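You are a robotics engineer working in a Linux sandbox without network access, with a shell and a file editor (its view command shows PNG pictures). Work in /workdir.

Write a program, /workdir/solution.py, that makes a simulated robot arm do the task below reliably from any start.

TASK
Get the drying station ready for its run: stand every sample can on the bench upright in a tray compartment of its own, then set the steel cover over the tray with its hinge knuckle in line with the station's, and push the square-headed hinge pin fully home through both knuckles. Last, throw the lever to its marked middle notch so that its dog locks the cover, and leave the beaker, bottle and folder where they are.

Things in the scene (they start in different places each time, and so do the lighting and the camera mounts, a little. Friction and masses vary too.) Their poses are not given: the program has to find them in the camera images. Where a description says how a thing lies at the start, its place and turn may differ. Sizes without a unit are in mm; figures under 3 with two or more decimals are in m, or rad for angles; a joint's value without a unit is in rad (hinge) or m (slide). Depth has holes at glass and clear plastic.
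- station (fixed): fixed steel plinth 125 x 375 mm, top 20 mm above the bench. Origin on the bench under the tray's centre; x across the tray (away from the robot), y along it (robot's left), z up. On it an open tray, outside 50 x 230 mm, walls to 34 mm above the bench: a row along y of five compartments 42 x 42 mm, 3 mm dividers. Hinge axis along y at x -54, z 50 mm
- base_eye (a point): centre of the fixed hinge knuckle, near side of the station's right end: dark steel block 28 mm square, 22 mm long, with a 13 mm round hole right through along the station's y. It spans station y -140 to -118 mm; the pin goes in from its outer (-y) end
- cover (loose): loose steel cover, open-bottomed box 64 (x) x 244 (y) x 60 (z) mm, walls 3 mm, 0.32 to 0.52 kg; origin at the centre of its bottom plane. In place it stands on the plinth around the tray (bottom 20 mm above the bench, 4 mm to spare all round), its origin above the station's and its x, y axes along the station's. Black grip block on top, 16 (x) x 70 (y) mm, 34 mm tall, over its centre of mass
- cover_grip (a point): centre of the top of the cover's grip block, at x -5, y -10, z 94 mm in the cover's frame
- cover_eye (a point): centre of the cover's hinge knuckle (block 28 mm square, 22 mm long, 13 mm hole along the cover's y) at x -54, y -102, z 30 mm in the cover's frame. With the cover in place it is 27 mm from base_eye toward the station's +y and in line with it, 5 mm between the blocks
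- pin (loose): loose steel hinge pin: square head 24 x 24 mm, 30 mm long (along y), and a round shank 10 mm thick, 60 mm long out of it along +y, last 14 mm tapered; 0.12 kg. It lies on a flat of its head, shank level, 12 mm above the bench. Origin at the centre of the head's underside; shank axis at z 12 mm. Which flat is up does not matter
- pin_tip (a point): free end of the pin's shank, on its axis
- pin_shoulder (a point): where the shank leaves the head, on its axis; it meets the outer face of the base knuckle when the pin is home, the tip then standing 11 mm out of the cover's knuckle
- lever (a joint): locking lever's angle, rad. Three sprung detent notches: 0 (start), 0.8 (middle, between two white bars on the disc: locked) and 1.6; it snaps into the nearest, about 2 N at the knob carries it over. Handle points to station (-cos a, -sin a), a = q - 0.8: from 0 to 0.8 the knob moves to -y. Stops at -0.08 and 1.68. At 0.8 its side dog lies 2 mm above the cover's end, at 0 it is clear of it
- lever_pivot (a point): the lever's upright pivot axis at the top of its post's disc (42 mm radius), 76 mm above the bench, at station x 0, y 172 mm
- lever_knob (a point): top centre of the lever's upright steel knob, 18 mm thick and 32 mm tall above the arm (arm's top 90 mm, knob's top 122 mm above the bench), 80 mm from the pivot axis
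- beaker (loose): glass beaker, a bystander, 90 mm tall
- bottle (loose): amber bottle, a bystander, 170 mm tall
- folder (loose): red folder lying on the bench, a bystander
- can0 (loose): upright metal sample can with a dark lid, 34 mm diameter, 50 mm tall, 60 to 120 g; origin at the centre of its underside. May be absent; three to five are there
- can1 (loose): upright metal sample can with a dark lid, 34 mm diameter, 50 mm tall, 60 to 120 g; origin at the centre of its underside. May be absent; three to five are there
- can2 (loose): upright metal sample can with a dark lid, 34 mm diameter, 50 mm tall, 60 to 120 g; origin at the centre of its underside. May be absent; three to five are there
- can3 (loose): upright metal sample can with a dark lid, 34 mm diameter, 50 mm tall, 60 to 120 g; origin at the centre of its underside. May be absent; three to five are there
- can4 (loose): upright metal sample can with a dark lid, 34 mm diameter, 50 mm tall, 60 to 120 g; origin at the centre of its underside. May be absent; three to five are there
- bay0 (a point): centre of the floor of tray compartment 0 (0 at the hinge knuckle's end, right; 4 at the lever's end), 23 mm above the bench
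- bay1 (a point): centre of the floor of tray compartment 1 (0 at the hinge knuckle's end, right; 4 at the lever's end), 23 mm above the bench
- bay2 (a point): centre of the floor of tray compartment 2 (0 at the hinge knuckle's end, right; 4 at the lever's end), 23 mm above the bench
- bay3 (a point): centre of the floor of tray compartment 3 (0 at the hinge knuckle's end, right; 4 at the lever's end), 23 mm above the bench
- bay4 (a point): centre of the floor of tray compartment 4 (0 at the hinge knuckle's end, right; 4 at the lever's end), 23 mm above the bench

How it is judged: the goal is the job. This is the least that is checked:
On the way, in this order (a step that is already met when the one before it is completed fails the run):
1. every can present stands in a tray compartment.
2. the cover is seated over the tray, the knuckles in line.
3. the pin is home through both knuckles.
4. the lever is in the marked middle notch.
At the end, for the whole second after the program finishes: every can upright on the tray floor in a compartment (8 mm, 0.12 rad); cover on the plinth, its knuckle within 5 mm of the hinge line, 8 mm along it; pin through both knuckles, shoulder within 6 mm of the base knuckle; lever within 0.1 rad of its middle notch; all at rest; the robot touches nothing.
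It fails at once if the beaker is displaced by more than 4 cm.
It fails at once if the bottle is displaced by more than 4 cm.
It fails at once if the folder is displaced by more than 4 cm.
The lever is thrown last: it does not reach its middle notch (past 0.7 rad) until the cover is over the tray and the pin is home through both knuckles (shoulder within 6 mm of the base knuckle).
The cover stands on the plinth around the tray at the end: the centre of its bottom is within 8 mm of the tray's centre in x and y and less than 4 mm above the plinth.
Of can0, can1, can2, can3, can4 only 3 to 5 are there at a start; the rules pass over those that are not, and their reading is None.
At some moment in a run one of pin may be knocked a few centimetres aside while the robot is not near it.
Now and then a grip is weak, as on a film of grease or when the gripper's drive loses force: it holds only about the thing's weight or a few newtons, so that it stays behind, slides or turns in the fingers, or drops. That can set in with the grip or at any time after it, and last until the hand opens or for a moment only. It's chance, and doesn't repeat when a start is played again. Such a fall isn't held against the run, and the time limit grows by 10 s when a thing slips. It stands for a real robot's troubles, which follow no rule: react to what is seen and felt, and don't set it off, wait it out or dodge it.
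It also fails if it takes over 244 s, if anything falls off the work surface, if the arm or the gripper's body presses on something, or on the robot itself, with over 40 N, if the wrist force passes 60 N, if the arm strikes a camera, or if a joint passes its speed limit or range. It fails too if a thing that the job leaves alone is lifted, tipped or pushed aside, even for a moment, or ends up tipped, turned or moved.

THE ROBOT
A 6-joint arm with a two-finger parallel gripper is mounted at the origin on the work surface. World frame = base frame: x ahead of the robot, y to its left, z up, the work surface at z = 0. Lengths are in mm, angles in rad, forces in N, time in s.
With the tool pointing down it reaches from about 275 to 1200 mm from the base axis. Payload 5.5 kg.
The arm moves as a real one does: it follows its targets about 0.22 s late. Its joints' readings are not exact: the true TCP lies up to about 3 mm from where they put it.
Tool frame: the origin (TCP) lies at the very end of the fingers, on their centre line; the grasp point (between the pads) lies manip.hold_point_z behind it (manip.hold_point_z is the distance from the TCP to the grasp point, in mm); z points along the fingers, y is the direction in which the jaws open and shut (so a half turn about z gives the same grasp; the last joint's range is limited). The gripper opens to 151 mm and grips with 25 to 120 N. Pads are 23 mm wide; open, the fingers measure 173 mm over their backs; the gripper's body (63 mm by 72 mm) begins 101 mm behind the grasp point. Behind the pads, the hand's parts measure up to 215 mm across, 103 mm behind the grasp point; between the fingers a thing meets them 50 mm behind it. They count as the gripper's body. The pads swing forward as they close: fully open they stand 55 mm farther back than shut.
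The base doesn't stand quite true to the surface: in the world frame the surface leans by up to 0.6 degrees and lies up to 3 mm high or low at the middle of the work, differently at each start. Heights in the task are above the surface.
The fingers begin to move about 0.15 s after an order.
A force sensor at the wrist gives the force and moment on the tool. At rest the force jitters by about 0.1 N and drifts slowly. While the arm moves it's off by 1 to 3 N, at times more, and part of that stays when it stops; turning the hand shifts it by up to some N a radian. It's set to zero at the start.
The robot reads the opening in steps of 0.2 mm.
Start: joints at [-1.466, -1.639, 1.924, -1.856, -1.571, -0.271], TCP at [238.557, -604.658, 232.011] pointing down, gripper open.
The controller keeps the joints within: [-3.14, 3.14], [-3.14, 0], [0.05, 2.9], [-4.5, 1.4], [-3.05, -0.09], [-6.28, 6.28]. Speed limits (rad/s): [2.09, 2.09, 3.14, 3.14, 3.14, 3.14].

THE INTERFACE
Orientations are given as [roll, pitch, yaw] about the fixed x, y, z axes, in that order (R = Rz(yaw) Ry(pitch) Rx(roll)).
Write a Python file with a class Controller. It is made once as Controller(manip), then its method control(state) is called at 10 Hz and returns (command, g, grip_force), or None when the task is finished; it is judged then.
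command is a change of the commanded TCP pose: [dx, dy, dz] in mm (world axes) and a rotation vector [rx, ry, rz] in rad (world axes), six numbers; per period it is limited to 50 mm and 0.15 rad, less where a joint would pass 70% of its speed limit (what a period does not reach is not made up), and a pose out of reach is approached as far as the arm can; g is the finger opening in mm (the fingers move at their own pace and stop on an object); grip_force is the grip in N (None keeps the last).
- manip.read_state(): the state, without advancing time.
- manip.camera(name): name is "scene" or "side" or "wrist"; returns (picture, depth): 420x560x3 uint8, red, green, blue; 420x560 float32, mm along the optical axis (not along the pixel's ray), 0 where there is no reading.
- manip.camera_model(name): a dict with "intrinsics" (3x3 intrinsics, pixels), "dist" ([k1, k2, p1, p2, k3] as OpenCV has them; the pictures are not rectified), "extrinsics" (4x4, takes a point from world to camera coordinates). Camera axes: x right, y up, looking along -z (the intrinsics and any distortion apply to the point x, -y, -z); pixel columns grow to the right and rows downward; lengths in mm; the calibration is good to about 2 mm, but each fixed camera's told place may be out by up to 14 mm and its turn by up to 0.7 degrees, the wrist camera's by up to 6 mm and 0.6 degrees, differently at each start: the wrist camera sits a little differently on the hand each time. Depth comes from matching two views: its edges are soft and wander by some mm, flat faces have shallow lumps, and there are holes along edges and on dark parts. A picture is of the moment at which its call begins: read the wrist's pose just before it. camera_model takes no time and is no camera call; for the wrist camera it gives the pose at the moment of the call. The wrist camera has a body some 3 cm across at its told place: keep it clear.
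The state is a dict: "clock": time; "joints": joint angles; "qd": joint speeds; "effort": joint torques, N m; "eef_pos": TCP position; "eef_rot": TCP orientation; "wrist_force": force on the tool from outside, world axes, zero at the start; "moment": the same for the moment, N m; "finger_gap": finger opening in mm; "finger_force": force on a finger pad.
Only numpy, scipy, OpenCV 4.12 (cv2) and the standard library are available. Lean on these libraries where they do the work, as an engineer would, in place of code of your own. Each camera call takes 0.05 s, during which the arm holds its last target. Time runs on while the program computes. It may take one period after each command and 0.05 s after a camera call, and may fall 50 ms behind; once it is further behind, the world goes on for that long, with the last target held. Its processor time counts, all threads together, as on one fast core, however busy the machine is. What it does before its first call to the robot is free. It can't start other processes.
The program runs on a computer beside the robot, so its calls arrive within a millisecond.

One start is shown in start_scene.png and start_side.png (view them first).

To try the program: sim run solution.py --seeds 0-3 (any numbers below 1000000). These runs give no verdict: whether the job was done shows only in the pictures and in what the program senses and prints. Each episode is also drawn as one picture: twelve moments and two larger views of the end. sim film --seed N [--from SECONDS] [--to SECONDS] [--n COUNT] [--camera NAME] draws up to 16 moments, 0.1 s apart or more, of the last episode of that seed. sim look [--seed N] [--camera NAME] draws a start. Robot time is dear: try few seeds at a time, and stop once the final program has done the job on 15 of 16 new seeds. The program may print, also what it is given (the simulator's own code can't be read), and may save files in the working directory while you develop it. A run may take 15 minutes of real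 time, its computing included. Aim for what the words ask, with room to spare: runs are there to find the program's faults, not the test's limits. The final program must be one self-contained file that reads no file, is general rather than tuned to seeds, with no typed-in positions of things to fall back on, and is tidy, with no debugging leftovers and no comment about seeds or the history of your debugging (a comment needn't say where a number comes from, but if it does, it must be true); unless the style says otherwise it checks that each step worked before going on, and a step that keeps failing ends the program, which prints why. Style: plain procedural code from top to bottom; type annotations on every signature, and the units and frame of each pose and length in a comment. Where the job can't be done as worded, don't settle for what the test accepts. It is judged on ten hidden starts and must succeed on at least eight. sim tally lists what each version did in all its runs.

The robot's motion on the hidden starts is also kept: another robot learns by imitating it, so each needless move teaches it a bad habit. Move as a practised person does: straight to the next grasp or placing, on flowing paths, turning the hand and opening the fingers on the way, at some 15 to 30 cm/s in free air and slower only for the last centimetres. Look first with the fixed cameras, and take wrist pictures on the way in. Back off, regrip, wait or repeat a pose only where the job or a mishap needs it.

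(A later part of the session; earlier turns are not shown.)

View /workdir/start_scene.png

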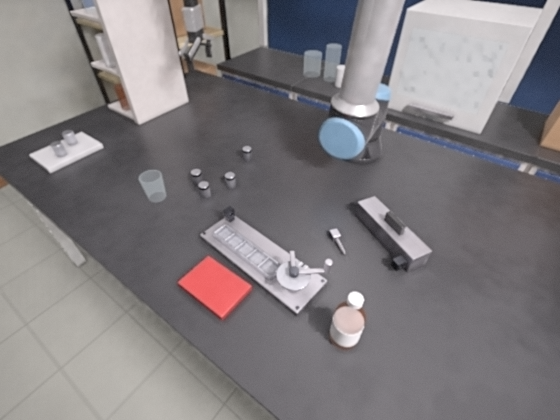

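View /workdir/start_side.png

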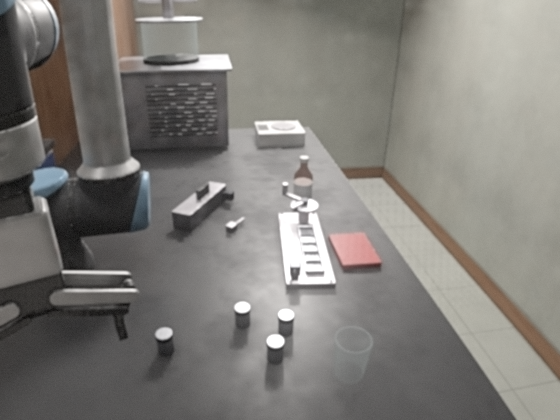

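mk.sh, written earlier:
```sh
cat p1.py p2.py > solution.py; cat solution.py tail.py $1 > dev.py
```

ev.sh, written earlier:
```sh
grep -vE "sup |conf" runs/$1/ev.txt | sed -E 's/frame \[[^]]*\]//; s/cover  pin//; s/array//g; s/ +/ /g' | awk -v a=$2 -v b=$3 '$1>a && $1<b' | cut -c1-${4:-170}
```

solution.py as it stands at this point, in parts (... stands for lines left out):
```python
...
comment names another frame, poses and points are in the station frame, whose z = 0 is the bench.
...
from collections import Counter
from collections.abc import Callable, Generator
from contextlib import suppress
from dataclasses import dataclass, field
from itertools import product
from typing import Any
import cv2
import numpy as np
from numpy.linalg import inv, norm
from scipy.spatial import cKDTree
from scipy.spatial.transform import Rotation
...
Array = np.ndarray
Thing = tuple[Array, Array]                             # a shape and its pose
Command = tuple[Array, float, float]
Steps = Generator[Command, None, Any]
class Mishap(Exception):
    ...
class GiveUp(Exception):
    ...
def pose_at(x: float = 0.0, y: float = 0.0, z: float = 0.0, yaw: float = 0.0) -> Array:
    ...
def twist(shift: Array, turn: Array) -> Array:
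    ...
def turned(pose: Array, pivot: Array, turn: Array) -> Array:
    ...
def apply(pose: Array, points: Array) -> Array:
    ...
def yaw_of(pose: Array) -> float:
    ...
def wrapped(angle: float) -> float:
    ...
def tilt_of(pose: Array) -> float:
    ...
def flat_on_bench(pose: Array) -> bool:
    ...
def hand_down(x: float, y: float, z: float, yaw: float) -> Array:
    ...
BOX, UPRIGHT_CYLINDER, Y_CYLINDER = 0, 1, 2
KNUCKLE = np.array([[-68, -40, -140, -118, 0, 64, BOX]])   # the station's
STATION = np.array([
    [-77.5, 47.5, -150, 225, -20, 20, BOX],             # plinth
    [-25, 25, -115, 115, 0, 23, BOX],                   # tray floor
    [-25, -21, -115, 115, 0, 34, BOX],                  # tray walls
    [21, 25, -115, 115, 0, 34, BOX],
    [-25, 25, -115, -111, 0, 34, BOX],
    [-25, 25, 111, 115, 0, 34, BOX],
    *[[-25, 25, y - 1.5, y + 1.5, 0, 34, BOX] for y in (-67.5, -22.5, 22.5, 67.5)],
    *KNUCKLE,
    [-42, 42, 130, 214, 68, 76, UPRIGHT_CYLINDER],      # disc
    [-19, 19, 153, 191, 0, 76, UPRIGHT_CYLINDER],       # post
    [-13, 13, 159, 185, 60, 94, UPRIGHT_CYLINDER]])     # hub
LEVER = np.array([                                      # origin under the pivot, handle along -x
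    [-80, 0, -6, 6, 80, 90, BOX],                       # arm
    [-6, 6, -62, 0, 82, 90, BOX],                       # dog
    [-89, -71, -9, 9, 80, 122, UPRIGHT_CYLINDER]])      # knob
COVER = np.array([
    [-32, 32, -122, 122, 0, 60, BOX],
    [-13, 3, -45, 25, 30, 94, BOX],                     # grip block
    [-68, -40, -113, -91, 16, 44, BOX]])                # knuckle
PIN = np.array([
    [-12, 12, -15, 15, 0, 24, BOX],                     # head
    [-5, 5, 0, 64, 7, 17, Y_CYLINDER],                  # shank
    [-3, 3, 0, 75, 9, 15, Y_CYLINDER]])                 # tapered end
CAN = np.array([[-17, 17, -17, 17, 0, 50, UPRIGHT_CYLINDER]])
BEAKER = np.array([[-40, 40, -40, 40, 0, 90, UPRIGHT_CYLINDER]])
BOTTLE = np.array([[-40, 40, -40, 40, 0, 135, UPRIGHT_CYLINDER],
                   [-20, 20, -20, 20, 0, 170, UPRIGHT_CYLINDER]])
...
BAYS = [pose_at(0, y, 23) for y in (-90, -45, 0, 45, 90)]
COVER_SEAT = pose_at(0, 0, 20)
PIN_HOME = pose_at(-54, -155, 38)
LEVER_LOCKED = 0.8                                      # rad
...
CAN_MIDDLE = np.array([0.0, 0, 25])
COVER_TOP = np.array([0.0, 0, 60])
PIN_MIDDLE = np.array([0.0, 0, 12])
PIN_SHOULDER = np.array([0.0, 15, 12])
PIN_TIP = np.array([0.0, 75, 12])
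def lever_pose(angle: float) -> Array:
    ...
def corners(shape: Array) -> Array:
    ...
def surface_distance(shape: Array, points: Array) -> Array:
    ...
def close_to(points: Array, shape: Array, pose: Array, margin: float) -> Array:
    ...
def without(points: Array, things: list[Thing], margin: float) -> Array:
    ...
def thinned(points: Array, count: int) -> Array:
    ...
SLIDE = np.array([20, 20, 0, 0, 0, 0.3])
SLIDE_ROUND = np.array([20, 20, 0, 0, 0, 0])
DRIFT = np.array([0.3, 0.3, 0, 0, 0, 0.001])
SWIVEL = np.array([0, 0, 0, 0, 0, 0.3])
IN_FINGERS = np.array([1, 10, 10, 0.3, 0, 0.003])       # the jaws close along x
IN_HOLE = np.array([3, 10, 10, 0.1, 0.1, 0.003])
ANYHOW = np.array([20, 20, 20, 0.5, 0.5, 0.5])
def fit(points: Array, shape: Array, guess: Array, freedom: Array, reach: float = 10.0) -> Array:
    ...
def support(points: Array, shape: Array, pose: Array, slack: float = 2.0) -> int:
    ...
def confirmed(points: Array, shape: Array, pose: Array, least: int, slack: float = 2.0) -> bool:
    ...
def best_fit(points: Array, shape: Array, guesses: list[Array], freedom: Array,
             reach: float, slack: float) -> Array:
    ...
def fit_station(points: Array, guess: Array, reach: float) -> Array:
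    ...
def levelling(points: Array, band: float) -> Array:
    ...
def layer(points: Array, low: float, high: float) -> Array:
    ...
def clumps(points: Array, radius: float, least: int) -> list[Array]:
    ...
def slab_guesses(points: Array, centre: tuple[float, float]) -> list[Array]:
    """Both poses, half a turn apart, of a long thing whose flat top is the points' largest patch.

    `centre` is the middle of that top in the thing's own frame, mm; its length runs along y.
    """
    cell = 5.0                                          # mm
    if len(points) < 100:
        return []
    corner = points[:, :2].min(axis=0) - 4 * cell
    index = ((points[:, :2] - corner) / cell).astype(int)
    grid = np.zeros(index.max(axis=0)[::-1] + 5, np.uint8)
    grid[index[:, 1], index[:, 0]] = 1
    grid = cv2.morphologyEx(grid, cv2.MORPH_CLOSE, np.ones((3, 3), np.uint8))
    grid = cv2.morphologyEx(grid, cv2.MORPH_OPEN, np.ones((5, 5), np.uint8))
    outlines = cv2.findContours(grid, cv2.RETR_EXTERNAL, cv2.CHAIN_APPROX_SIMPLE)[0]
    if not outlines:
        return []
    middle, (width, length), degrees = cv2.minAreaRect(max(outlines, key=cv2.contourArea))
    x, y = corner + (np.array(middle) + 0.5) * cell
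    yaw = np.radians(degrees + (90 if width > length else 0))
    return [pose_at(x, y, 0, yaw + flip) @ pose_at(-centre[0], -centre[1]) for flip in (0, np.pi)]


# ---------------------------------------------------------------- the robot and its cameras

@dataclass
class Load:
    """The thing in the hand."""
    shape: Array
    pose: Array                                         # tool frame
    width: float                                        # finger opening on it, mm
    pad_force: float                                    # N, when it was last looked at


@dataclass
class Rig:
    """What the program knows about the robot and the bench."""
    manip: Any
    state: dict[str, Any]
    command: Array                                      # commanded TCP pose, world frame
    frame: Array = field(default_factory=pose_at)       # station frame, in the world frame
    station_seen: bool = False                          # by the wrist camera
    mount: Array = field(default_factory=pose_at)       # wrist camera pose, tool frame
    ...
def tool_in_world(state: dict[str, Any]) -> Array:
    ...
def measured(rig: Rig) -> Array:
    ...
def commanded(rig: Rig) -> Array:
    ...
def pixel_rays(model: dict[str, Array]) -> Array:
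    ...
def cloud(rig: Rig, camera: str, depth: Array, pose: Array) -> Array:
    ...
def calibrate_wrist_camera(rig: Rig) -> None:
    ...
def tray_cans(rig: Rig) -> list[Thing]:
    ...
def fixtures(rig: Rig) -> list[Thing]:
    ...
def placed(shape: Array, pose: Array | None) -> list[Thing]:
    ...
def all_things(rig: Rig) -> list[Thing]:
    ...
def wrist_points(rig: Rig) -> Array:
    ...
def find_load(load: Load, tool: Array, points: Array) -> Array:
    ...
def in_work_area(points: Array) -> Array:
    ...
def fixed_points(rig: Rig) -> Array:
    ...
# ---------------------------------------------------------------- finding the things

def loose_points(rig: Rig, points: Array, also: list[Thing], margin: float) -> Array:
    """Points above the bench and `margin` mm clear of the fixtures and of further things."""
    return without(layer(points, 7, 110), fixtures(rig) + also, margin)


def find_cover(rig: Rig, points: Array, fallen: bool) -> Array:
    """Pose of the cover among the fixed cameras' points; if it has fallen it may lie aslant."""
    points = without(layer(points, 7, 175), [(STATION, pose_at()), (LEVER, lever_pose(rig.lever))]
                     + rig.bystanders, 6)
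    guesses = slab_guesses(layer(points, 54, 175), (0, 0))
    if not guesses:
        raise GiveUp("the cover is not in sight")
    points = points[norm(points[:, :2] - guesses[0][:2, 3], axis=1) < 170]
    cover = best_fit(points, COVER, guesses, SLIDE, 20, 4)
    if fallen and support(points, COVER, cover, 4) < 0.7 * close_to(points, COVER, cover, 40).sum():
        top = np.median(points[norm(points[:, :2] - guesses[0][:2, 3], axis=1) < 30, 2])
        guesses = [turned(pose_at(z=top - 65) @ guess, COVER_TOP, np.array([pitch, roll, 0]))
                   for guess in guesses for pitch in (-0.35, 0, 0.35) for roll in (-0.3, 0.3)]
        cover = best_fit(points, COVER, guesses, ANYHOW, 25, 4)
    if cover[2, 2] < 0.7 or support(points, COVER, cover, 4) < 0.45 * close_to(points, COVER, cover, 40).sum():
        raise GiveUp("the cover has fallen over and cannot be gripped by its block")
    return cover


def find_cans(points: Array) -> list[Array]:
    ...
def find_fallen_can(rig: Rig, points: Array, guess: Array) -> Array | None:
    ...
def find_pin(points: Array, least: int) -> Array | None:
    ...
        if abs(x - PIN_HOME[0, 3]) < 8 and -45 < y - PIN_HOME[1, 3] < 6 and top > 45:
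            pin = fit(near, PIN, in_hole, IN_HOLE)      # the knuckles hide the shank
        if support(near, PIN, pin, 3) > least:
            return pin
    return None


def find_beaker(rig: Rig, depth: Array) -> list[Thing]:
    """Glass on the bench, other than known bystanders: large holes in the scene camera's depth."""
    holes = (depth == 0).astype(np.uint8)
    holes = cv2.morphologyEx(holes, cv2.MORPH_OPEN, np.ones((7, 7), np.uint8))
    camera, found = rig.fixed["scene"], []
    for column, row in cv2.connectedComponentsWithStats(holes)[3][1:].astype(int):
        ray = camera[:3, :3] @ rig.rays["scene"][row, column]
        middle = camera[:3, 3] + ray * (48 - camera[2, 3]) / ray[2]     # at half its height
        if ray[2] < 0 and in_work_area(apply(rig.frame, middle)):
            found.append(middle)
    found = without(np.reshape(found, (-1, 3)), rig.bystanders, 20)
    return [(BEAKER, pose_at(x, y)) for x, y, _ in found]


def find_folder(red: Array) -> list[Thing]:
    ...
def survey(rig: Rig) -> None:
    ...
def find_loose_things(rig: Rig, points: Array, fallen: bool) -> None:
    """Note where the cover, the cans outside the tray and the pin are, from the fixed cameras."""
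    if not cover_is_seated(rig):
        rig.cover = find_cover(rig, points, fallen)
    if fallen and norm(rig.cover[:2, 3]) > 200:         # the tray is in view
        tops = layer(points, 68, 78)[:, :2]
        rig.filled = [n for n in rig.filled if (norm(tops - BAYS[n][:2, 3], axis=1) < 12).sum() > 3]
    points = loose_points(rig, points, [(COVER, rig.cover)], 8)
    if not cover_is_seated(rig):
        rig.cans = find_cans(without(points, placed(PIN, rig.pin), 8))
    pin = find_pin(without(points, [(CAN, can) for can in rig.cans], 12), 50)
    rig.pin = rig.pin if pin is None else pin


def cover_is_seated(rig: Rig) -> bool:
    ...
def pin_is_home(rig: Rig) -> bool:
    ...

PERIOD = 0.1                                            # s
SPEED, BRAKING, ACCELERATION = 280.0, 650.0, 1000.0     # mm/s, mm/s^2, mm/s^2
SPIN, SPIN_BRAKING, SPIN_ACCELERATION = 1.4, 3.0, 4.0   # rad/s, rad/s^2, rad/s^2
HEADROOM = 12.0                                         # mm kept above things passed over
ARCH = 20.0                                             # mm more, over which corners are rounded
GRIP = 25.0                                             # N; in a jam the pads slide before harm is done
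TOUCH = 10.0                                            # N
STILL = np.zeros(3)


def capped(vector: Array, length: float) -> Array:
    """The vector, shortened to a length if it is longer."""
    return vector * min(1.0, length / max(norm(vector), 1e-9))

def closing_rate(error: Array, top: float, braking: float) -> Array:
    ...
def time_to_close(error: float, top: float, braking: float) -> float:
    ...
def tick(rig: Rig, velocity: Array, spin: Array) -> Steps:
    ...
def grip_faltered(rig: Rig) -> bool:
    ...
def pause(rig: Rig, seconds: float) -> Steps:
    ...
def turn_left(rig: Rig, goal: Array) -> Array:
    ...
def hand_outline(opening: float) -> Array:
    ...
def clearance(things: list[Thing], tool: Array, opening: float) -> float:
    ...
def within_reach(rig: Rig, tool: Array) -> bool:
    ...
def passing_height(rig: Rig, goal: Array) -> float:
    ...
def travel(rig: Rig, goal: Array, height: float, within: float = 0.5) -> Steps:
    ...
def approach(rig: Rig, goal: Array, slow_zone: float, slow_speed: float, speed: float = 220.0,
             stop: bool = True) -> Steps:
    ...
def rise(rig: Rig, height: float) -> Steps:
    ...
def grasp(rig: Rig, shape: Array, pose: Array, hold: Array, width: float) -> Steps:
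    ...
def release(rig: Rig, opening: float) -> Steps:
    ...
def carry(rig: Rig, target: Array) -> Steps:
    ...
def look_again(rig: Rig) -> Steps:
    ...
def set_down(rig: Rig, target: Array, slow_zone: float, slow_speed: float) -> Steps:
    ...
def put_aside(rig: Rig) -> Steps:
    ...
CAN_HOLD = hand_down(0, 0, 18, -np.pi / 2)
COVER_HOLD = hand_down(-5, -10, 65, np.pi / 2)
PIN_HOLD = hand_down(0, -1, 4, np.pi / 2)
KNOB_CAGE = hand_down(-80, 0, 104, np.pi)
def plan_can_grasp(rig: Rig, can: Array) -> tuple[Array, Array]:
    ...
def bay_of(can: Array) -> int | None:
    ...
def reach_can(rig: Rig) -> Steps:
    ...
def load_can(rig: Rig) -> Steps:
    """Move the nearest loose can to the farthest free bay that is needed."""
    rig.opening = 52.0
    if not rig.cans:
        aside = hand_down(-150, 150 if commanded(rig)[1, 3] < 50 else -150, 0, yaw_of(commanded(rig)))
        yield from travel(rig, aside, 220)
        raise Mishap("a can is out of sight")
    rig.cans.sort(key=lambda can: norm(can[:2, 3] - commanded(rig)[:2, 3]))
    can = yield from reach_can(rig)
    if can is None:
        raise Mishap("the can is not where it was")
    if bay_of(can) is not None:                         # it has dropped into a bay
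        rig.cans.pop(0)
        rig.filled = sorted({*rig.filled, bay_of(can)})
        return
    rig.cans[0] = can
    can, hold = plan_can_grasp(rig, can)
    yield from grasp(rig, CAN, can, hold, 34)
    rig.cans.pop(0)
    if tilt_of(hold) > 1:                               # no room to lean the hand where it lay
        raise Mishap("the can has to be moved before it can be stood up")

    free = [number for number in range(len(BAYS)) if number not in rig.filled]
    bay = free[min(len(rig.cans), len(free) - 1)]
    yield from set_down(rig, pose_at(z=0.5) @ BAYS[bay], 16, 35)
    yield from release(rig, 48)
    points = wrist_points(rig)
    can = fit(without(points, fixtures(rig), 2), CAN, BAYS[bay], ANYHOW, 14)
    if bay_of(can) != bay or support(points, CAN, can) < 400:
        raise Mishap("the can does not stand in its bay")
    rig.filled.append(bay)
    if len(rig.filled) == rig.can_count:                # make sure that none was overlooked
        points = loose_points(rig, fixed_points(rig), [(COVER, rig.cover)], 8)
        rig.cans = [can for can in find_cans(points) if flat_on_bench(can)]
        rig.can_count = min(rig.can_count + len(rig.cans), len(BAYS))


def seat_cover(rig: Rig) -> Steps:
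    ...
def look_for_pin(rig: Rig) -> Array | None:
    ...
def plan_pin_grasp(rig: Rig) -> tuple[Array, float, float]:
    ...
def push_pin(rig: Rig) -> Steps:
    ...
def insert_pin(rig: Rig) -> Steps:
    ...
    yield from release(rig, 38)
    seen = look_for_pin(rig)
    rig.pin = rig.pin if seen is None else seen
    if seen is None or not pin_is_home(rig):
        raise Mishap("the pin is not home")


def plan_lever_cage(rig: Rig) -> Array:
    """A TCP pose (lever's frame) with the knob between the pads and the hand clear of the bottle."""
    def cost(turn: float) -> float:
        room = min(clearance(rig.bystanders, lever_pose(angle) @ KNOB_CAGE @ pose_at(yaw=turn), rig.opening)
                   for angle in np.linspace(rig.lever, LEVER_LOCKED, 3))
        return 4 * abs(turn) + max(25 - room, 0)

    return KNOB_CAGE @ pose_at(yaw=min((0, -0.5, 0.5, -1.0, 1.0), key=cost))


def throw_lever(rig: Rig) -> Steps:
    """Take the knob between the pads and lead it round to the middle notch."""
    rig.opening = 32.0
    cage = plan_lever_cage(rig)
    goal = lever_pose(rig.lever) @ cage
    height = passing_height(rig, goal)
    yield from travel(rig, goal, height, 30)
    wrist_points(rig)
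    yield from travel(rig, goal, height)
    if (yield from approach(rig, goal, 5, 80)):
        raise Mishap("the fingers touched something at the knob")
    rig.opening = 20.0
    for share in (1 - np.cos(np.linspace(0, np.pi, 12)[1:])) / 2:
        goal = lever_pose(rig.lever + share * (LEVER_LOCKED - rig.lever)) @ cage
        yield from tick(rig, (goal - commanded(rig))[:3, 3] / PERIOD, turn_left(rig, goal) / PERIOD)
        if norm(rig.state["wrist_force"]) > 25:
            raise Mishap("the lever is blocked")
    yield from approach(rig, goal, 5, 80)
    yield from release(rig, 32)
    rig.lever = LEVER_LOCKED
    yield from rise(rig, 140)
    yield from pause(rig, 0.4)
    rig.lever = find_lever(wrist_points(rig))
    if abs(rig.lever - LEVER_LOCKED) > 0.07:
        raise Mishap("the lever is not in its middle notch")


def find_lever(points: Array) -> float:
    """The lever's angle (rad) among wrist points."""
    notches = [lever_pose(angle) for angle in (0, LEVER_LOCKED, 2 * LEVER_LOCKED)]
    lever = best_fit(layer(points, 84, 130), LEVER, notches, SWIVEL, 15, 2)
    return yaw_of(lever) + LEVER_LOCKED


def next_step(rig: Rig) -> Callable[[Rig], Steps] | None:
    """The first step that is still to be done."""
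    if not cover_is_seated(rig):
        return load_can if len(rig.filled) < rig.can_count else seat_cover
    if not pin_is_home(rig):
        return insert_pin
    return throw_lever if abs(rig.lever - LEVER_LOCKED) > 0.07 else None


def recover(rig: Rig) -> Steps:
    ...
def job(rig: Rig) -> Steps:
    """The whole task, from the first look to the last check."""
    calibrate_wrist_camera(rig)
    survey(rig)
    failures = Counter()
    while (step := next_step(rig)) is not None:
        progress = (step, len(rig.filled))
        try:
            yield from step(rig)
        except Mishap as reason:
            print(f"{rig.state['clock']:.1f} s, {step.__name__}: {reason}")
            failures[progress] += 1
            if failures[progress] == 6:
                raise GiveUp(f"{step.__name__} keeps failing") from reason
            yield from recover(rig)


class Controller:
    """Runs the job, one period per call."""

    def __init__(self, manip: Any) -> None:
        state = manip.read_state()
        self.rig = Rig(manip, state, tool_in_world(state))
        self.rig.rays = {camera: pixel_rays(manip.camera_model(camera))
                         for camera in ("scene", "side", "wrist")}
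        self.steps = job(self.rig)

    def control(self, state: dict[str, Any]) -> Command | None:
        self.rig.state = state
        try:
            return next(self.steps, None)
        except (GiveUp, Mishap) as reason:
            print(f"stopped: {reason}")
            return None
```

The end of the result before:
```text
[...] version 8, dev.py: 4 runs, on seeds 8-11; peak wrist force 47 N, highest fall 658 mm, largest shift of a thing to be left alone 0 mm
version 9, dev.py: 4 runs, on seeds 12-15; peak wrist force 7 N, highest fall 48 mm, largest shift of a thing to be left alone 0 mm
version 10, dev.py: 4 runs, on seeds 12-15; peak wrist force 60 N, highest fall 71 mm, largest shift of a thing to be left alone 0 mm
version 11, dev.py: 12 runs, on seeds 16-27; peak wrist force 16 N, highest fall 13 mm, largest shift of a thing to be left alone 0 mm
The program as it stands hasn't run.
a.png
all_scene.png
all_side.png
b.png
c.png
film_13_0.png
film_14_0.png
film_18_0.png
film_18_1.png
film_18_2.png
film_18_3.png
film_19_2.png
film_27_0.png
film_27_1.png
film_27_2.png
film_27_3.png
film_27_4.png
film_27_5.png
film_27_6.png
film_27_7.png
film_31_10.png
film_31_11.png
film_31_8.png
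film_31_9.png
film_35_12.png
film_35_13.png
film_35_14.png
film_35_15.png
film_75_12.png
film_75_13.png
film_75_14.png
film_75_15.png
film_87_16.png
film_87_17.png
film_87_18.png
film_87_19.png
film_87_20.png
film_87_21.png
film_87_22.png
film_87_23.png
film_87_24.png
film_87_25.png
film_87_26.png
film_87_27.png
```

```bash
cd /workdir && sh ev.sh 1124676 0 100 | tail -40; cat tail.py; cat mk.sh; awk 'length>100' solution.py | wc -l; awk 'length>110' solution.py | wc -l; python3 -m pyflakes solution.py 2>&1 | head
```

View /workdir/pics/film_87_26.png

```text
 36.00 shot 40 seat_cover tcp [-140.4 351.7 150.6 180. 0.1 -141.8] load 
 37.15 approach 0.7s 0.0 tcp [-159.8 397.5 66.1 180. -0. -141.7] dF [ 0.9 -0.8 1.6] gap 39.9 0.0 
 37.65 grasp 1.6s None tcp [-159.5 397.5 65.2 -180. 0. -141.7] dF [-0.7 -1.6 3.2] gap 14.8 26.8 
 38.25 shot 41 carry tcp [-158.3 397.6 146.4 180. -0. -141.7] load [ -5.3 -10.8 66.2 -180. -0. 90.1]
 39.70 shot 42 carry tcp [-57.5 124.1 218.4 179.9 -0.3 133.5] load [ -5.4 -10.5 66.2 180. -0. 90.1]
 40.15 shot 43 carry tcp [-26.3 40.4 215.3 179.9 -0.2 103. ] load [ -5.5 -10.7 66.3 180. -0.1 90.1]
 42.00 approach 1.3s 0.0 tcp [ -6. -10.4 87. -179.9 -0.1 90.1] dF [0.3 0.1 2.4] gap 14.8 25.5 
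 42.30 release 0.3s None tcp [ -5.6 -10.7 86.3 -180. -0. 90.1] dF [-0.3 -0.2 5.1] gap 37.1 0.0 
 42.30 shot 44 seat_cover tcp [ -6.1 -10.1 86.9 180. -0. 90.1] load 
 42.30 seat_cover 9.0s None tcp [ -6.1 -10.1 86.9 180. -0. 90.1] dF [-0.4 0.3 -7.3] gap 37.1 0.0 cover [-1.7 1.1 19.7 -0.1 0.3 0.2] pin 
 42.30 loose 45 filled [4, 3, 2, 1, 0] cans [] cover [-1.7 1.1 19.7 -0.1 0.3 0.2] pin [-103.4 123. 0. 0. 0. 10.4]
 43.25 shot 47 look_for_pin tcp [-36.1 31.9 151.1 180. -0. 98.2] load 
 43.60 shot 48 look_for_pin tcp [-80.3 92.1 132.2 180. 0. 102.1] load 
 45.85 approach 0.7s 0.0 tcp [ -99.4 123. 18.9 -180. 0. 11.9] dF [ 1. 0.4 -0.9] gap 42.0 0.0 
 46.25 grasp 2.6s None tcp [-98.9 122.9 18.4 180. -0. 11.9] dF [-0.4 -0.1 6.7] gap 28.0 24.7 
 48.85 approach 1.3s 0.0 tcp [-220.1 120.1 20. -180. 0. 11.9] dF [ 1.6 0.3 -1.4] gap 27.8 25.2 
 49.15 release 0.3s None tcp [-220. 120. 19.1 -180. 0. 11.9] dF [0.4 0.3 1.4] gap 45.9 0.0 
 49.15 put_aside 2.9s None tcp [-220. 120. 19.1 -180. 0. 11.9] dF [ 1.2 0.4 -10.5] gap 45.9 0.0 
 50.35 loose 49 filled [4, 3, 2, 1, 0] cans [] cover [-1.7 1.1 19.7 -0.1 0.3 0.2] pin [-226.5 121.1 0. 0. 0. 11.7]
 50.35 loose 51 filled [4, 3, 2, 1, 0] cans [] cover [-1.7 1.1 19.7 -0.1 0.3 0.2] pin [-226.9 122.6 0. 0. 0. 12.5]
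 51.55 shot 53 look_for_pin tcp [-225.3 121.6 76.1 179.8 -0. 64.6] load 
 51.90 shot 54 look_for_pin tcp [-224.8 118.8 61.1 -180. -0. 87.9] load 
 52.85 approach 0.7s 0.0 tcp [-224. 117.3 5.2 -180. -0. 101.7] dF [ 1. -0.7 0.7] gap 38.0 0.0 
 53.25 grasp 1.4s None tcp [-223.6 117.1 4.3 180. 0. 101.7] dF [-1.2 1.4 6.9] gap 22.7 26.5 
 53.75 shot 55 carry tcp [-223.3 117.3 56.7 -179.9 0. 101.7] load [ -0.1 -1.3 5.2 -180. -0.1 90. ]
 54.90 shot 56 carry tcp [-128.7 -76.3 111.3 -179.9 -0.1 89.9] load [ -0.2 -1.4 4.8 180. -0.4 90. ]
 55.35 shot 57 carry tcp [ -80. -174.7 106.9 -180. -0.4 90. ] load [ -0. -1.3 5.1 -180. -0.3 90. ]
 56.20 approach 0.6s 0.0 tcp [ -54.2 -224.1 44.6 -180. -0.3 90. ] dF [-0.7 0.9 -1.5] gap 22.7 25.5 
 56.20 shot 58 push_pin tcp [ -54.4 -223.8 45. -180. -0.3 90. ] load [ -0.1 -1.4 5. -180. -0.4 90. ]
 56.85 approach 0.6s 0.0 tcp [ -54.2 -212.4 43.1 -180. -0.5 90. ] dF [ 0.1 -0.4 0.1] gap 22.7 25.5 
 58.35 approach 1.5s 0.0 tcp [ -54.3 -155.4 43. -180. -0.4 90. ] dF [-0.8 -7.3 -1.4] gap 22.7 25.3 
 58.75 release 0.3s None tcp [ -54.2 -154. 43. -180. -0.4 90. ] dF [ 0.9 11.1 3.4] gap 38.0 0.0 
 58.75 shot 59 look_for_pin tcp [ -53.8 -154.4 42.9 180. -0.4 90.1] load 
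 58.75 insert_pin 8.4s None tcp [ -53.8 -154.4 42.9 180. -0.4 90.1] dF [ -0.5 -12. -3.6] gap 38.0 0.0 [ -54.1 -157.2 34.6 4.4 0. 0.2]
 60.70 shot 60 throw_lever tcp [ -52.9 144.7 152. -180. 0. 134.1] load 
 61.65 approach 0.6s 0.0 tcp [ -55.8 229.3 105.6 -180. -0. 134.2] dF [-1. -1. 0.7] gap 32.1 0.0 
 62.95 approach 0.2s 0.0 tcp [ -79.8 173.6 104. -180. 0. 178.8] dF [-0.1 1. -0.1] gap 20.0 0.0 
 63.15 release 0.2s None tcp [ -80. 172.3 104. -180. 0. 179.8] dF [0.2 0.4 0.3] gap 26.3 0.0 
 63.85 shot 61 throw_lever tcp [ -79.1 171.9 152.6 -179.8 -0. -179.9] load 
 63.85 throw_lever 5.1s None tcp [ -79.1 171.9 152.6 -179.8 -0. -179.9] dF [-1.1 4.8 2.2] gap 32.1 0.0 


# ======== development instrumentation (not part of the solution)
import pickle as _pk, sys as _sys, os as _os, time as _time
np.set_printoptions(precision=1,suppress=True,linewidth=200)
_L={'log':[],'shots':[],'ev':[]}
def _P(p): return None if p is None else np.r_[p[:3,3],np.degrees(Rotation.from_matrix(p[:3,:3]).as_euler('xyz'))]
def _ev(*a):
    _L['f'].write(f"{_R.state['clock']:6.2f} "+' '.join(str(x) for x in a)+'\n')
class _M:
    def __init__(s,m): s.m=m
    def __getattr__(s,k): return getattr(s.m,k)
    def camera(s,c):
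        st=s.m.read_state();mod=s.m.camera_model(c);r=s.m.camera(c)
        with open(f"{_L['d']}/{len(_L['shots'])}.pkl",'wb') as f: _pk.dump((c,st,mod,r[0],r[1],_R.frame.copy(),_R.mount.copy(),{k:v for k,v in vars(_R).items() if k not in('manip','rays','shades','load')},_R.load and vars(_R.load)),f)
        _L['shots'].append(0);return r
def _wrap(name,fmt):
    f=globals()[name]
    def g(*a,**k):
        r=f(*a,**k);fmt(r,*a);return r
    globals()[name]=g
def _nm(s):
    return next((k for k in('STATION','COVER','PIN','CAN','LEVER') if np.shares_memory(globals()[k],s)),'?')
_wrap('support',lambda r,p,s,pose,*a:_ev('   sup',_sys._getframe(2).f_code.co_name,_nm(s),r,_P(pose)))
_wrap('wrist_points',lambda r,rig:_ev('shot',len(_L['shots'])-1,_sys._getframe(2).f_code.co_name,'tcp',_P(measured(rig)),'frame',_P(rig.frame),'load',_P(inv(rig.load.pose)) if rig.load else ''))
_wrap('confirmed',lambda r,p,s,pose,l,slack=2:_ev('   conf',r,close_to(layer(p,5,np.inf),s,pose,4*slack).sum()))
_wrap('find_loose_things',lambda r,rig,*a:_ev('loose',len(_L['shots'])-2,'filled',rig.filled,'cans',[_P(c)[:3] for c in rig.cans],'cover',_P(rig.cover),'pin',_P(rig.pin)))
_wrap('find_fallen_can',lambda r,*a:_ev('fallen',_P(r)))
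_wrap('plan_can_grasp',lambda r,*a:_ev('plan tcp',_P(r[0]@r[1]),'lean',round(tilt_of(r[1]),2)))
def _gwrap(name):
    f=globals()[name]
    def g(rig,*a,**k):
        t=rig.state['clock'];n=len(_L['log'])
        r=yield from f(rig,*a,**k)
        F=np.array([l[0]['wrist_force'] for l in _L['log'][n-1:]])
        _ev(name,f"{rig.state['clock']-t:.1f}s",r,'tcp',_P(measured(rig)),'dF',(F-F[0])[norm(F-F[0],axis=1).argmax()],'gap',round(rig.state['finger_gap'],1),round(rig.state['finger_force'],1),'cover',_P(rig.cover) if name in('seat_cover',) else '','pin',_P(rig.pin) if name=='insert_pin' else '')
        return r
    g.__name__=name;globals()[name]=g
for _n in('approach','grasp','release','load_can','seat_cover','insert_pin','throw_lever','put_aside'): _gwrap(_n)
_C=Controller
class Controller(_C):
    def __init__(s,m):
        global _R
        super().__init__(m);_R=s.rig;s.rig.manip=_M(m)
        s.key='%d'%abs(inv(m.camera_model('scene')['extrinsics'])[:3,3]@[1000,100,10])
        _L['d']=f'runs/{s.key}';_os.makedirs(_L['d'],exist_ok=True);_L['f']=open(_L['d']+'/ev.txt','w',buffering=1);_L['g']=open(_L['d']+'/log.pkl','wb');print('key',s.key)
    def control(s,st):
        _L['log'].append((st,s.rig.command.copy(),s.rig.frame.copy(),s.rig.opening,s.rig.load is not None))
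        _pk.dump(_L['log'][-1],_L['g']);_L['g'].flush()
        try: r=super().control(st)
        except Exception:
            import traceback;print(traceback.format_exc());r=None
        if r is None:
            print('t',round(st['clock'],1),'filled',s.rig.filled,'cover',_P(s.rig.cover),'pin',_P(s.rig.pin),'lever',round(s.rig.lever,3),'weak',[round(l[0]['clock'],1) for k,l in zip(_L['log'],_L['log'][1:]) if l[4] and l[0]['finger_force']<21<=k[0]['finger_force']])
        return r
cat p1.py p2.py > solution.py; cat solution.py tail.py $1 > dev.py
30
5
```

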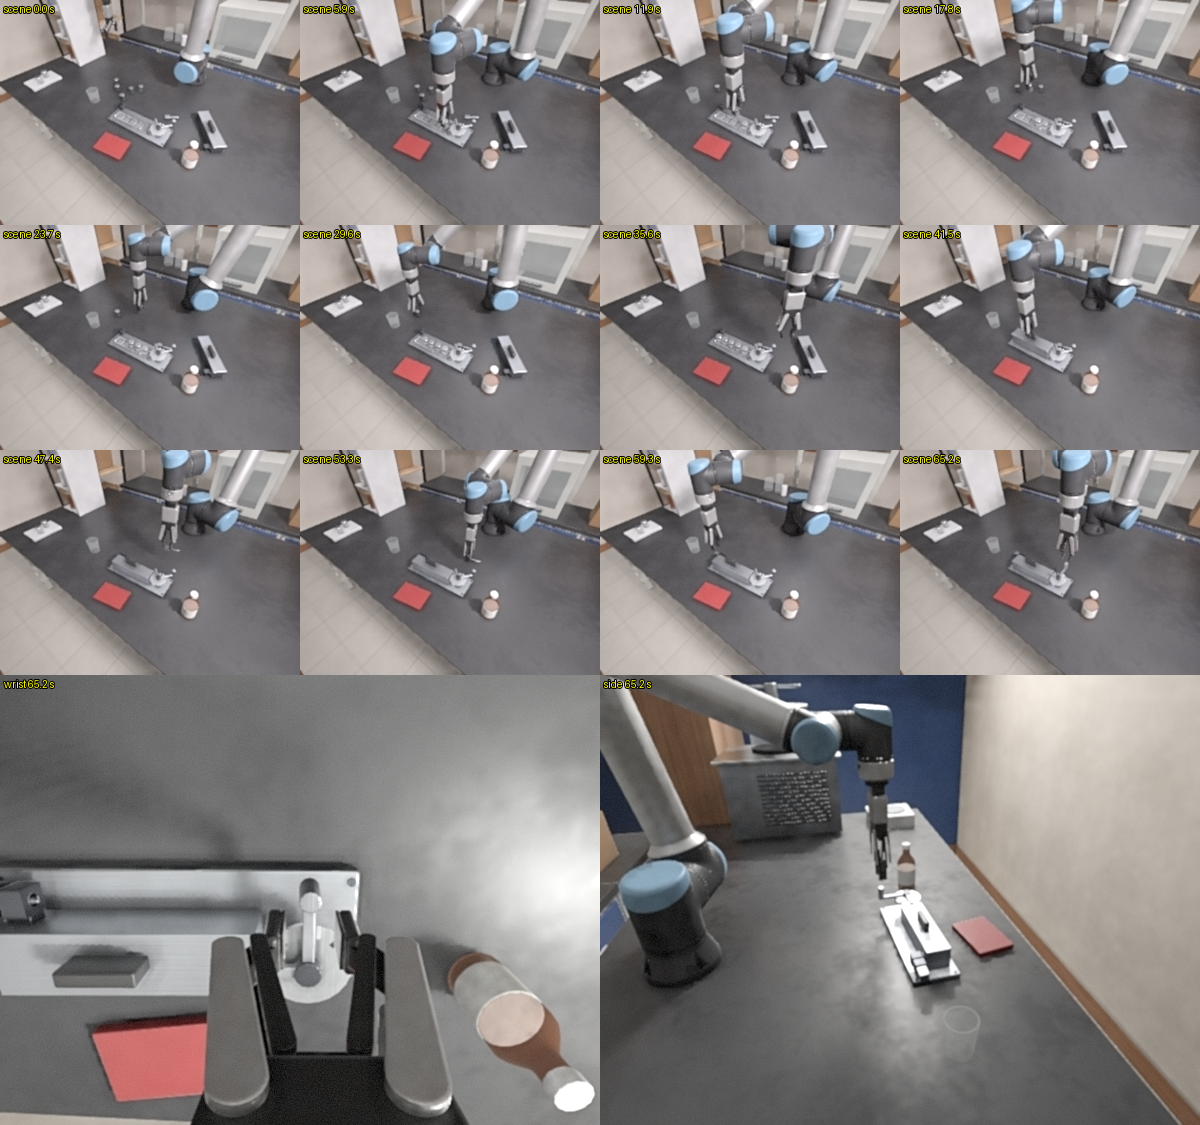

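```bash
cd /workdir && cp solution.py before_tidy.py && awk 'length>100{print FILENAME":"FNR": "$0}' p1.py p2.py; cat ed.py; python3 -m black --version
```

```text
p1.py:238:     """Fit the station from a guess up to `reach` mm wrong: first without its repeating tray walls."""
p1.py:452:         if support(points, STATION, station) > 1500 and confirmed(layer(points, 56, 70), KNUCKLE, station, 40):
p1.py:511:     if cover[2, 2] < 0.7 or support(points, COVER, cover, 4) < 0.45 * close_to(points, COVER, cover, 40).sum():
p1.py:519:     One that has fallen gets only its place and the height of its top; a wrist picture does the rest.
p1.py:525:         standing = abs(top - 50) < 6 and not close_to(np.array([[x, y, 10]]), STATION, pose_at(), 10)[0]
p1.py:526:         cans.append(fit(points, CAN, pose_at(x, y), SLIDE_ROUND) if standing else pose_at(x, y, top - 50))
p1.py:531:     """Pose of a can that lies any way near a guess, in the latest wrist points; None if none does."""
p1.py:561:         guesses = [turned(pose_at(x, y, 0 if flat else top - 24, yaw), PIN_MIDDLE, np.array([pitch, 0, 0]))
p1.py:562:                    for yaw in np.arange(0, 2 * np.pi, 0.2) for pitch in ([0] if flat else [-0.4, 0, 0.4])]
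p2.py:10: GRIP = 25.0                                             # N; in a jam the pads slide before harm is done
p2.py:23:     return capped(error / PERIOD, min(top, np.sqrt(half_step ** 2 + 2 * braking * norm(error)) - half_step))
p2.py:34:     """One period toward a velocity (mm/s) and spin (rad/s); notices a load that has left the hand."""
p2.py:47:     """Whether the pad force has changed since the load was last looked at, so that it may have moved."""
p2.py:72:     sections = [(12, half + 11, 0), (12, half + 11, -25), (13, half + 18, -52), (21, half + 35, -66),
p2.py:80:     """Least distance (mm) from things to the hand at a TCP pose and opening (mm), if off the bench."""
p2.py:152:         if norm(offset) < 0.05 and norm(turn) < 0.005 and short < 2 or not stop and norm(offset) < 4:
p2.py:155:         yield from tick(rig, closing_rate(offset, top, BRAKING), closing_rate(turn, SPIN, SPIN_BRAKING))
p2.py:170:     yield from travel(rig, entry, max(min(passing_height(rig, entry), commanded(rig)[2, 3]), entry[2, 3]))
p2.py:221:     """Carry the load to a target pose and lower it, the last `slow_zone` mm at `slow_speed` mm/s."""
p2.py:245:     room = np.min([surface_distance(shape, apply(inv(pose), spots)) for shape, pose in all_things(rig)], axis=0)
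p2.py:247:     x, y, _ = spots[np.argmax(20 * np.minimum(room, wanted) - norm(spots - commanded(rig)[:3, 3], axis=1))]
p2.py:274:         holds += [(effort + 7 - depth, leaning @ hand_down(0, 0, -depth, -np.pi / 2)) for depth in (7, 4)]
p2.py:280:             options.append((effort + 1.5 * swivel + 6 * tilt_of(pose @ hold) + 10 * abs(pose[2, 0]), pose, hold))
p2.py:324:         aside = hand_down(-150, 150 if commanded(rig)[1, 3] < 50 else -150, 0, yaw_of(commanded(rig)))
p2.py:387:     """Pose of the pin near where it was last seen, from a wrist picture; None if it is not there."""
p2.py:403:     """A TCP pose (pin's frame) that leaves the hand room, the pin's width there and the opening, mm.
p2.py:407:     options = [(turned(pose_at(), PIN_MIDDLE, np.array([pitch, 0, 0])) @ pose_at(z=lift) @ PIN_HOLD, 24, opening)
p2.py:434:             yield from approach(rig, PIN_HOME @ pose_at(y=-8) @ inv(PIN_HOME) @ commanded(rig), 0, 30, 30)
p2.py:481:     """A TCP pose (lever's frame) with the knob between the pads and the hand clear of the bottle."""
p2.py:483:         room = min(clearance(rig.bystanders, lever_pose(angle) @ KNOB_CAGE @ pose_at(yaw=turn), rig.opening)
class F:
    def __init__(s,n): s.n=n; s.s=open(n).read()
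    def rep(s,a,b):
        assert s.s.count(a)==1,(a,s.s.count(a)); s.s=s.s.replace(a,b); s.save()
    def cut(s,a,b,new):
        i=s.s.index(a);j=s.s.index(b,i) if b else len(s.s); s.s=s.s[:i]+new+s.s[j:]; s.save()
    def save(s): open(s.n,'w').write(s.s)
python3.13: No module named black
```

```bash
cd /workdir && cat > tidy.py <<'EOF'
from ed import F
p=F('p1.py')
p.rep('"""Fit the station from a guess up to `reach` mm wrong: first without its repeating tray walls."""','"""Fit the station from a guess up to `reach` mm wrong, first without its repeating walls."""')
p.rep('''        if support(points, STATION, station) > 1500 and confirmed(layer(points, 56, 70), KNUCKLE, station, 40):
''','''        if (support(points, STATION, station) > 1500
                and confirmed(layer(points, 56, 70), KNUCKLE, station, 40)):
''')
p.rep('''    if fallen and support(points, COVER, cover, 4) < 0.7 * close_to(points, COVER, cover, 40).sum():
''','''    if fallen and share_on_cover(points, cover) < 0.7:
''')
p.rep('''    if cover[2, 2] < 0.7 or support(points, COVER, cover, 4) < 0.45 * close_to(points, COVER, cover, 40).sum():
''','''    if cover[2, 2] < 0.7 or share_on_cover(points, cover) < 0.45:
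''')
p.rep('''def find_cover(rig''','''def share_on_cover(points: Array, cover: Array) -> float:
    """The share of the points within 40 mm of a pose of the cover that support it."""
    return support(points, COVER, cover, 4) / max(close_to(points, COVER, cover, 40).sum(), 1)


def find_cover(rig''')
p.rep("One that has fallen gets only its place and the height of its top; a wrist picture does the rest.","A fallen one gets only its place and the height of its top; a wrist picture does the rest.")
p.rep('''        standing = abs(top - 50) < 6 and not close_to(np.array([[x, y, 10]]), STATION, pose_at(), 10)[0]
        cans.append(fit(points, CAN, pose_at(x, y), SLIDE_ROUND) if standing else pose_at(x, y, top - 50))
''','''        on_station = close_to(np.array([[x, y, 10]]), STATION, pose_at(), 10)[0]
        if abs(top - 50) < 6 and not on_station:
            cans.append(fit(points, CAN, pose_at(x, y), SLIDE_ROUND))
        else:
            cans.append(pose_at(x, y, top - 50))
''')
p.rep('"""Pose of a can that lies any way near a guess, in the latest wrist points; None if none does."""','"""Pose of a can that lies any way near a guess, in the latest wrist points, or None."""')
p.rep('''        guesses = [turned(pose_at(x, y, 0 if flat else top - 24, yaw), PIN_MIDDLE, np.array([pitch, 0, 0]))
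                   for yaw in np.arange(0, 2 * np.pi, 0.2) for pitch in ([0] if flat else [-0.4, 0, 0.4])]
''','''        z, pitches = (0, [0]) if flat else (top - 24, [-0.4, 0, 0.4])
        guesses = [turned(pose_at(x, y, z, yaw), PIN_MIDDLE, np.array([pitch, 0, 0]))
                   for yaw in np.arange(0, 2 * np.pi, 0.2) for pitch in pitches]
''')
p.rep('''    pose: Array                                         # tool frame
''','''    pose: Array                                         # mm, tool frame
''')
p.rep('''    """What the program knows about the robot and the bench."""
''','''    """What the program knows about the robot and the bench (mm; station frame unless noted)."""
''')
p.rep('''    """Note where the cover, the cans outside the tray and the pin are, from the fixed cameras."""
''','''    """Note where the cover, the cans outside the tray and the pin are, from the fixed cameras.

    With `fallen`, the cover may lie aslant and cans may have left their bays.
    """
''')
p=F('p2.py')
p.rep("# N; in a jam the pads slide before harm is done","# N; light, so that the pads slide in a jam")
p.rep("TOUCH = 10.0                                            # N\n","TOUCH = 10.0                                            # N of wrist force that mean contact\n")
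p.rep('''    return capped(error / PERIOD, min(top, np.sqrt(half_step ** 2 + 2 * braking * norm(error)) - half_step))
''','''    stoppable = np.sqrt(half_step ** 2 + 2 * braking * norm(error)) - half_step
    return capped(error / PERIOD, min(top, stoppable))
''')
p.rep('"""One period toward a velocity (mm/s) and spin (rad/s); notices a load that has left the hand."""','"""One period toward a velocity (mm/s) and spin (rad/s); notices when the load is lost."""')
p.rep('"""Whether the pad force has changed since the load was last looked at, so that it may have moved."""','"""Whether the pad force has changed since the load was last seen, so that it may have moved."""'.replace('so that it','so it'))
p.rep('''    sections = [(12, half + 11, 0), (12, half + 11, -25), (13, half + 18, -52), (21, half + 35, -66),
                (21, half / 2 + 38, -105), (32, 42, -125), (45, 45, -240)]      # |x|, |y|, z
''','''    sections = [(12, half + 11, 0), (12, half + 11, -25), (13, half + 18, -52),     # |x|, |y|, z
                (21, half + 35, -66), (21, half / 2 + 38, -105), (32, 42, -125), (45, 45, -240)]
''')
p.rep('"""Least distance (mm) from things to the hand at a TCP pose and opening (mm), if off the bench."""','"""Least distance (mm) from things to the hand at a TCP pose and opening; -inf on the bench."""')
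p.rep('''        if norm(offset) < 0.05 and norm(turn) < 0.005 and short < 2 or not stop and norm(offset) < 4:
''','''        arrived = norm(offset) < 0.05 and norm(turn) < 0.005 and short < 2
        if arrived or (not stop and norm(offset) < 4):
''')
p.rep('''        yield from tick(rig, closing_rate(offset, top, BRAKING), closing_rate(turn, SPIN, SPIN_BRAKING))
''','''        yield from tick(rig, closing_rate(offset, top, BRAKING),
                        closing_rate(turn, SPIN, SPIN_BRAKING))
''')
p.rep('''    yield from travel(rig, entry, max(min(passing_height(rig, entry), commanded(rig)[2, 3]), entry[2, 3]))
''','''    height = min(passing_height(rig, entry), commanded(rig)[2, 3])
    yield from travel(rig, entry, max(height, entry[2, 3]))
''')
p.rep('"""Carry the load to a target pose and lower it, the last `slow_zone` mm at `slow_speed` mm/s."""','"""Carry the load to a pose and lower it, the last `slow_zone` mm at `slow_speed` mm/s."""')
p.rep('''    room = np.min([surface_distance(shape, apply(inv(pose), spots)) for shape, pose in all_things(rig)], axis=0)
''','''    room = np.min([surface_distance(shape, apply(inv(pose), spots))
                   for shape, pose in all_things(rig)], axis=0)
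''')
p.rep('''    x, y, _ = spots[np.argmax(20 * np.minimum(room, wanted) - norm(spots - commanded(rig)[:3, 3], axis=1))]
''','''    way = norm(spots - commanded(rig)[:3, 3], axis=1)
    x, y, _ = spots[np.argmax(20 * np.minimum(room, wanted) - way)]
''')
p.rep('''        holds += [(effort + 7 - depth, leaning @ hand_down(0, 0, -depth, -np.pi / 2)) for depth in (7, 4)]
''','''        holds += [(effort + 7 - depth, leaning @ hand_down(0, 0, -depth, -np.pi / 2))
                  for depth in (7, 4)]
''')
p.rep('''            options.append((effort + 1.5 * swivel + 6 * tilt_of(pose @ hold) + 10 * abs(pose[2, 0]), pose, hold))
''','''            cost = effort + 1.5 * swivel + 6 * tilt_of(pose @ hold) + 10 * abs(pose[2, 0])
            options.append((cost, pose, hold))
''')
p.rep('''    if not rig.cans:
        aside = hand_down(-150, 150 if commanded(rig)[1, 3] < 50 else -150, 0, yaw_of(commanded(rig)))
        yield from travel(rig, aside, 220)
''','''    if not rig.cans:                                    # the arm may hide it from the cameras
        aside = 150 if commanded(rig)[1, 3] < 50 else -150
        yield from travel(rig, hand_down(-150, aside, 0, yaw_of(commanded(rig))), 220)
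''')
p.rep('"""Pose of the pin near where it was last seen, from a wrist picture; None if it is not there."""','"""Pose of the pin near where it was last seen, from a wrist picture, or None."""')
p.rep('''"""A TCP pose (pin's frame) that leaves the hand room, the pin's width there and the opening, mm.''','''"""A TCP pose (pin's frame) with room for the hand, the pin's width there and the opening, mm.''')
p.rep('''    options = [(turned(pose_at(), PIN_MIDDLE, np.array([pitch, 0, 0])) @ pose_at(z=lift) @ PIN_HOLD, 24, opening)
               for pitch, lift in ((0, 0), (0, 6), (0.4, 3), (-0.4, 3)) for opening in (38, 30)]
''','''    by_flats = [turned(pose_at(), PIN_MIDDLE, np.array([pitch, 0, 0])) @ pose_at(z=lift) @ PIN_HOLD
                for pitch, lift in ((0, 0), (0, 6), (0.4, 3), (-0.4, 3))]
    options = [(hold, 24, opening) for hold in by_flats for opening in (38, 30)]
''')
p.rep('''            yield from approach(rig, PIN_HOME @ pose_at(y=-8) @ inv(PIN_HOME) @ commanded(rig), 0, 30, 30)
''','''            yield from approach(rig, pose_at(y=-8) @ commanded(rig), 0, 30, 30)
''')
p.cut('def plan_lever_cage','def throw_lever','''def plan_lever_cage(rig: Rig) -> Array:
    """A TCP pose (lever's frame) with the knob between the pads, clear of the bystanders."""
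    levers = [lever_pose(angle) for angle in np.linspace(rig.lever, LEVER_LOCKED, 3)]
    costs = {}
    for turn in (0, -0.5, 0.5, -1.0, 1.0):              # rad
        cage = KNOB_CAGE @ pose_at(yaw=turn)
        room = min(clearance(rig.bystanders, lever @ cage, rig.opening) for lever in levers)
        costs[turn] = 4 * abs(turn) + max(25 - room, 0)
    return KNOB_CAGE @ pose_at(yaw=min(costs, key=costs.get))


''')
# find_lever belongs with the other finders
i=p.s.index('def find_lever'); j=p.s.index('def next_step'); fl=p.s[i:j]; p.s=p.s[:i]+p.s[j:]; p.save()
q=F('p1.py'); q.rep('def find_beaker',fl+'def find_beaker')
p.rep('''            yield from recover(rig)
''','''            yield from recover(rig)
    print(f"done: {len(rig.filled)} cans in the tray, cover seated, pin home, "
          f"lever at {rig.lever:.2f} rad")
''')
p.rep('''    def __init__(self, manip: Any) -> None:
''','''    def __init__(self, manip: Any) -> None:
        """Read the start pose and the cameras' optics; nothing moves yet."""
''')
p.rep('''Command | None:
''','''Command | None:
        """The next command (mm, rad, world axes), finger opening (mm) and grip (N), or None."""
''')
p.rep("def next_step(rig","# ---------------------------------------------------------------- the job\n\ndef next_step(rig")
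EOF
python3 tidy.py && sh mk.sh && awk 'length>100{print FNR": "$0}' solution.py; python3 - <<'EOF'
import ast,re
s=open('/workdir/solution.py').read();t=ast.parse(s)
for n in ast.walk(t):
    if isinstance(n,ast.FunctionDef):
        if n.returns is None or any(a.annotation is None and a.arg!='self' for a in n.args.args): print('ann',n.name)
        if not ast.get_docstring(n): print('doc',n.name)
        st={x.id for x in ast.walk(n) if isinstance(x,ast.Name) and isinstance(x.ctx,ast.Store)}|{a.arg for a in n.args.args}
        ld={x.id for x in ast.walk(n) if isinstance(x,ast.Name) and isinstance(x.ctx,ast.Load)}
        if st-ld-{'_'}: print('unused local',n.name,st-ld)
names=[n.name for n in t.body if isinstance(n,(ast.FunctionDef,ast.ClassDef))]+[x.id for n in t.body if isinstance(n,ast.Assign) for x in ast.walk(n.targets[0]) if isinstance(x,ast.Name)]+[a.asname or a.name for n in t.body if isinstance(n,(ast.Import,ast.ImportFrom)) for a in n.names]
print([n for n in names if len(re.findall(r'\b'+n+r'\b',s))<2])
import solution
EOF
python3 off.py 13 49 2>&1 | tail -5
```

```text
['Controller']
44 cover [-178.3  232.9  138. ] pin [-125.5  -65.7   20.2] 185 cans [495, 320, 375, 325] [77, 58, 71, 68] 3 cov0.80
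45 cover [-180.1  263.1  141.5] pin [-200.2    5.   -17.7] 167 cans [322, 238, 380, 322] [61, 49, 77, 66] 3 cov0.81
46 cover [-71.5 390.5 163.9] pin [-218.9  300.6   -5.1] 145 cans [454, 397, 159] [86, 76, 42] 3 cov0.84
47 cover [-129.8  372.1  106.9] pin [-139.3  239.1  -52.6] 187 cans [530, 427, 341] [88, 78, 80] 3 cov0.76
48 cover [-167.4  486.6  158.2] pin [-162.6   69.7  -30.3] 201 cans [540, 457, 414, 352, 326] [82, 81, 75, 72, 69] 3 cov0.80
```

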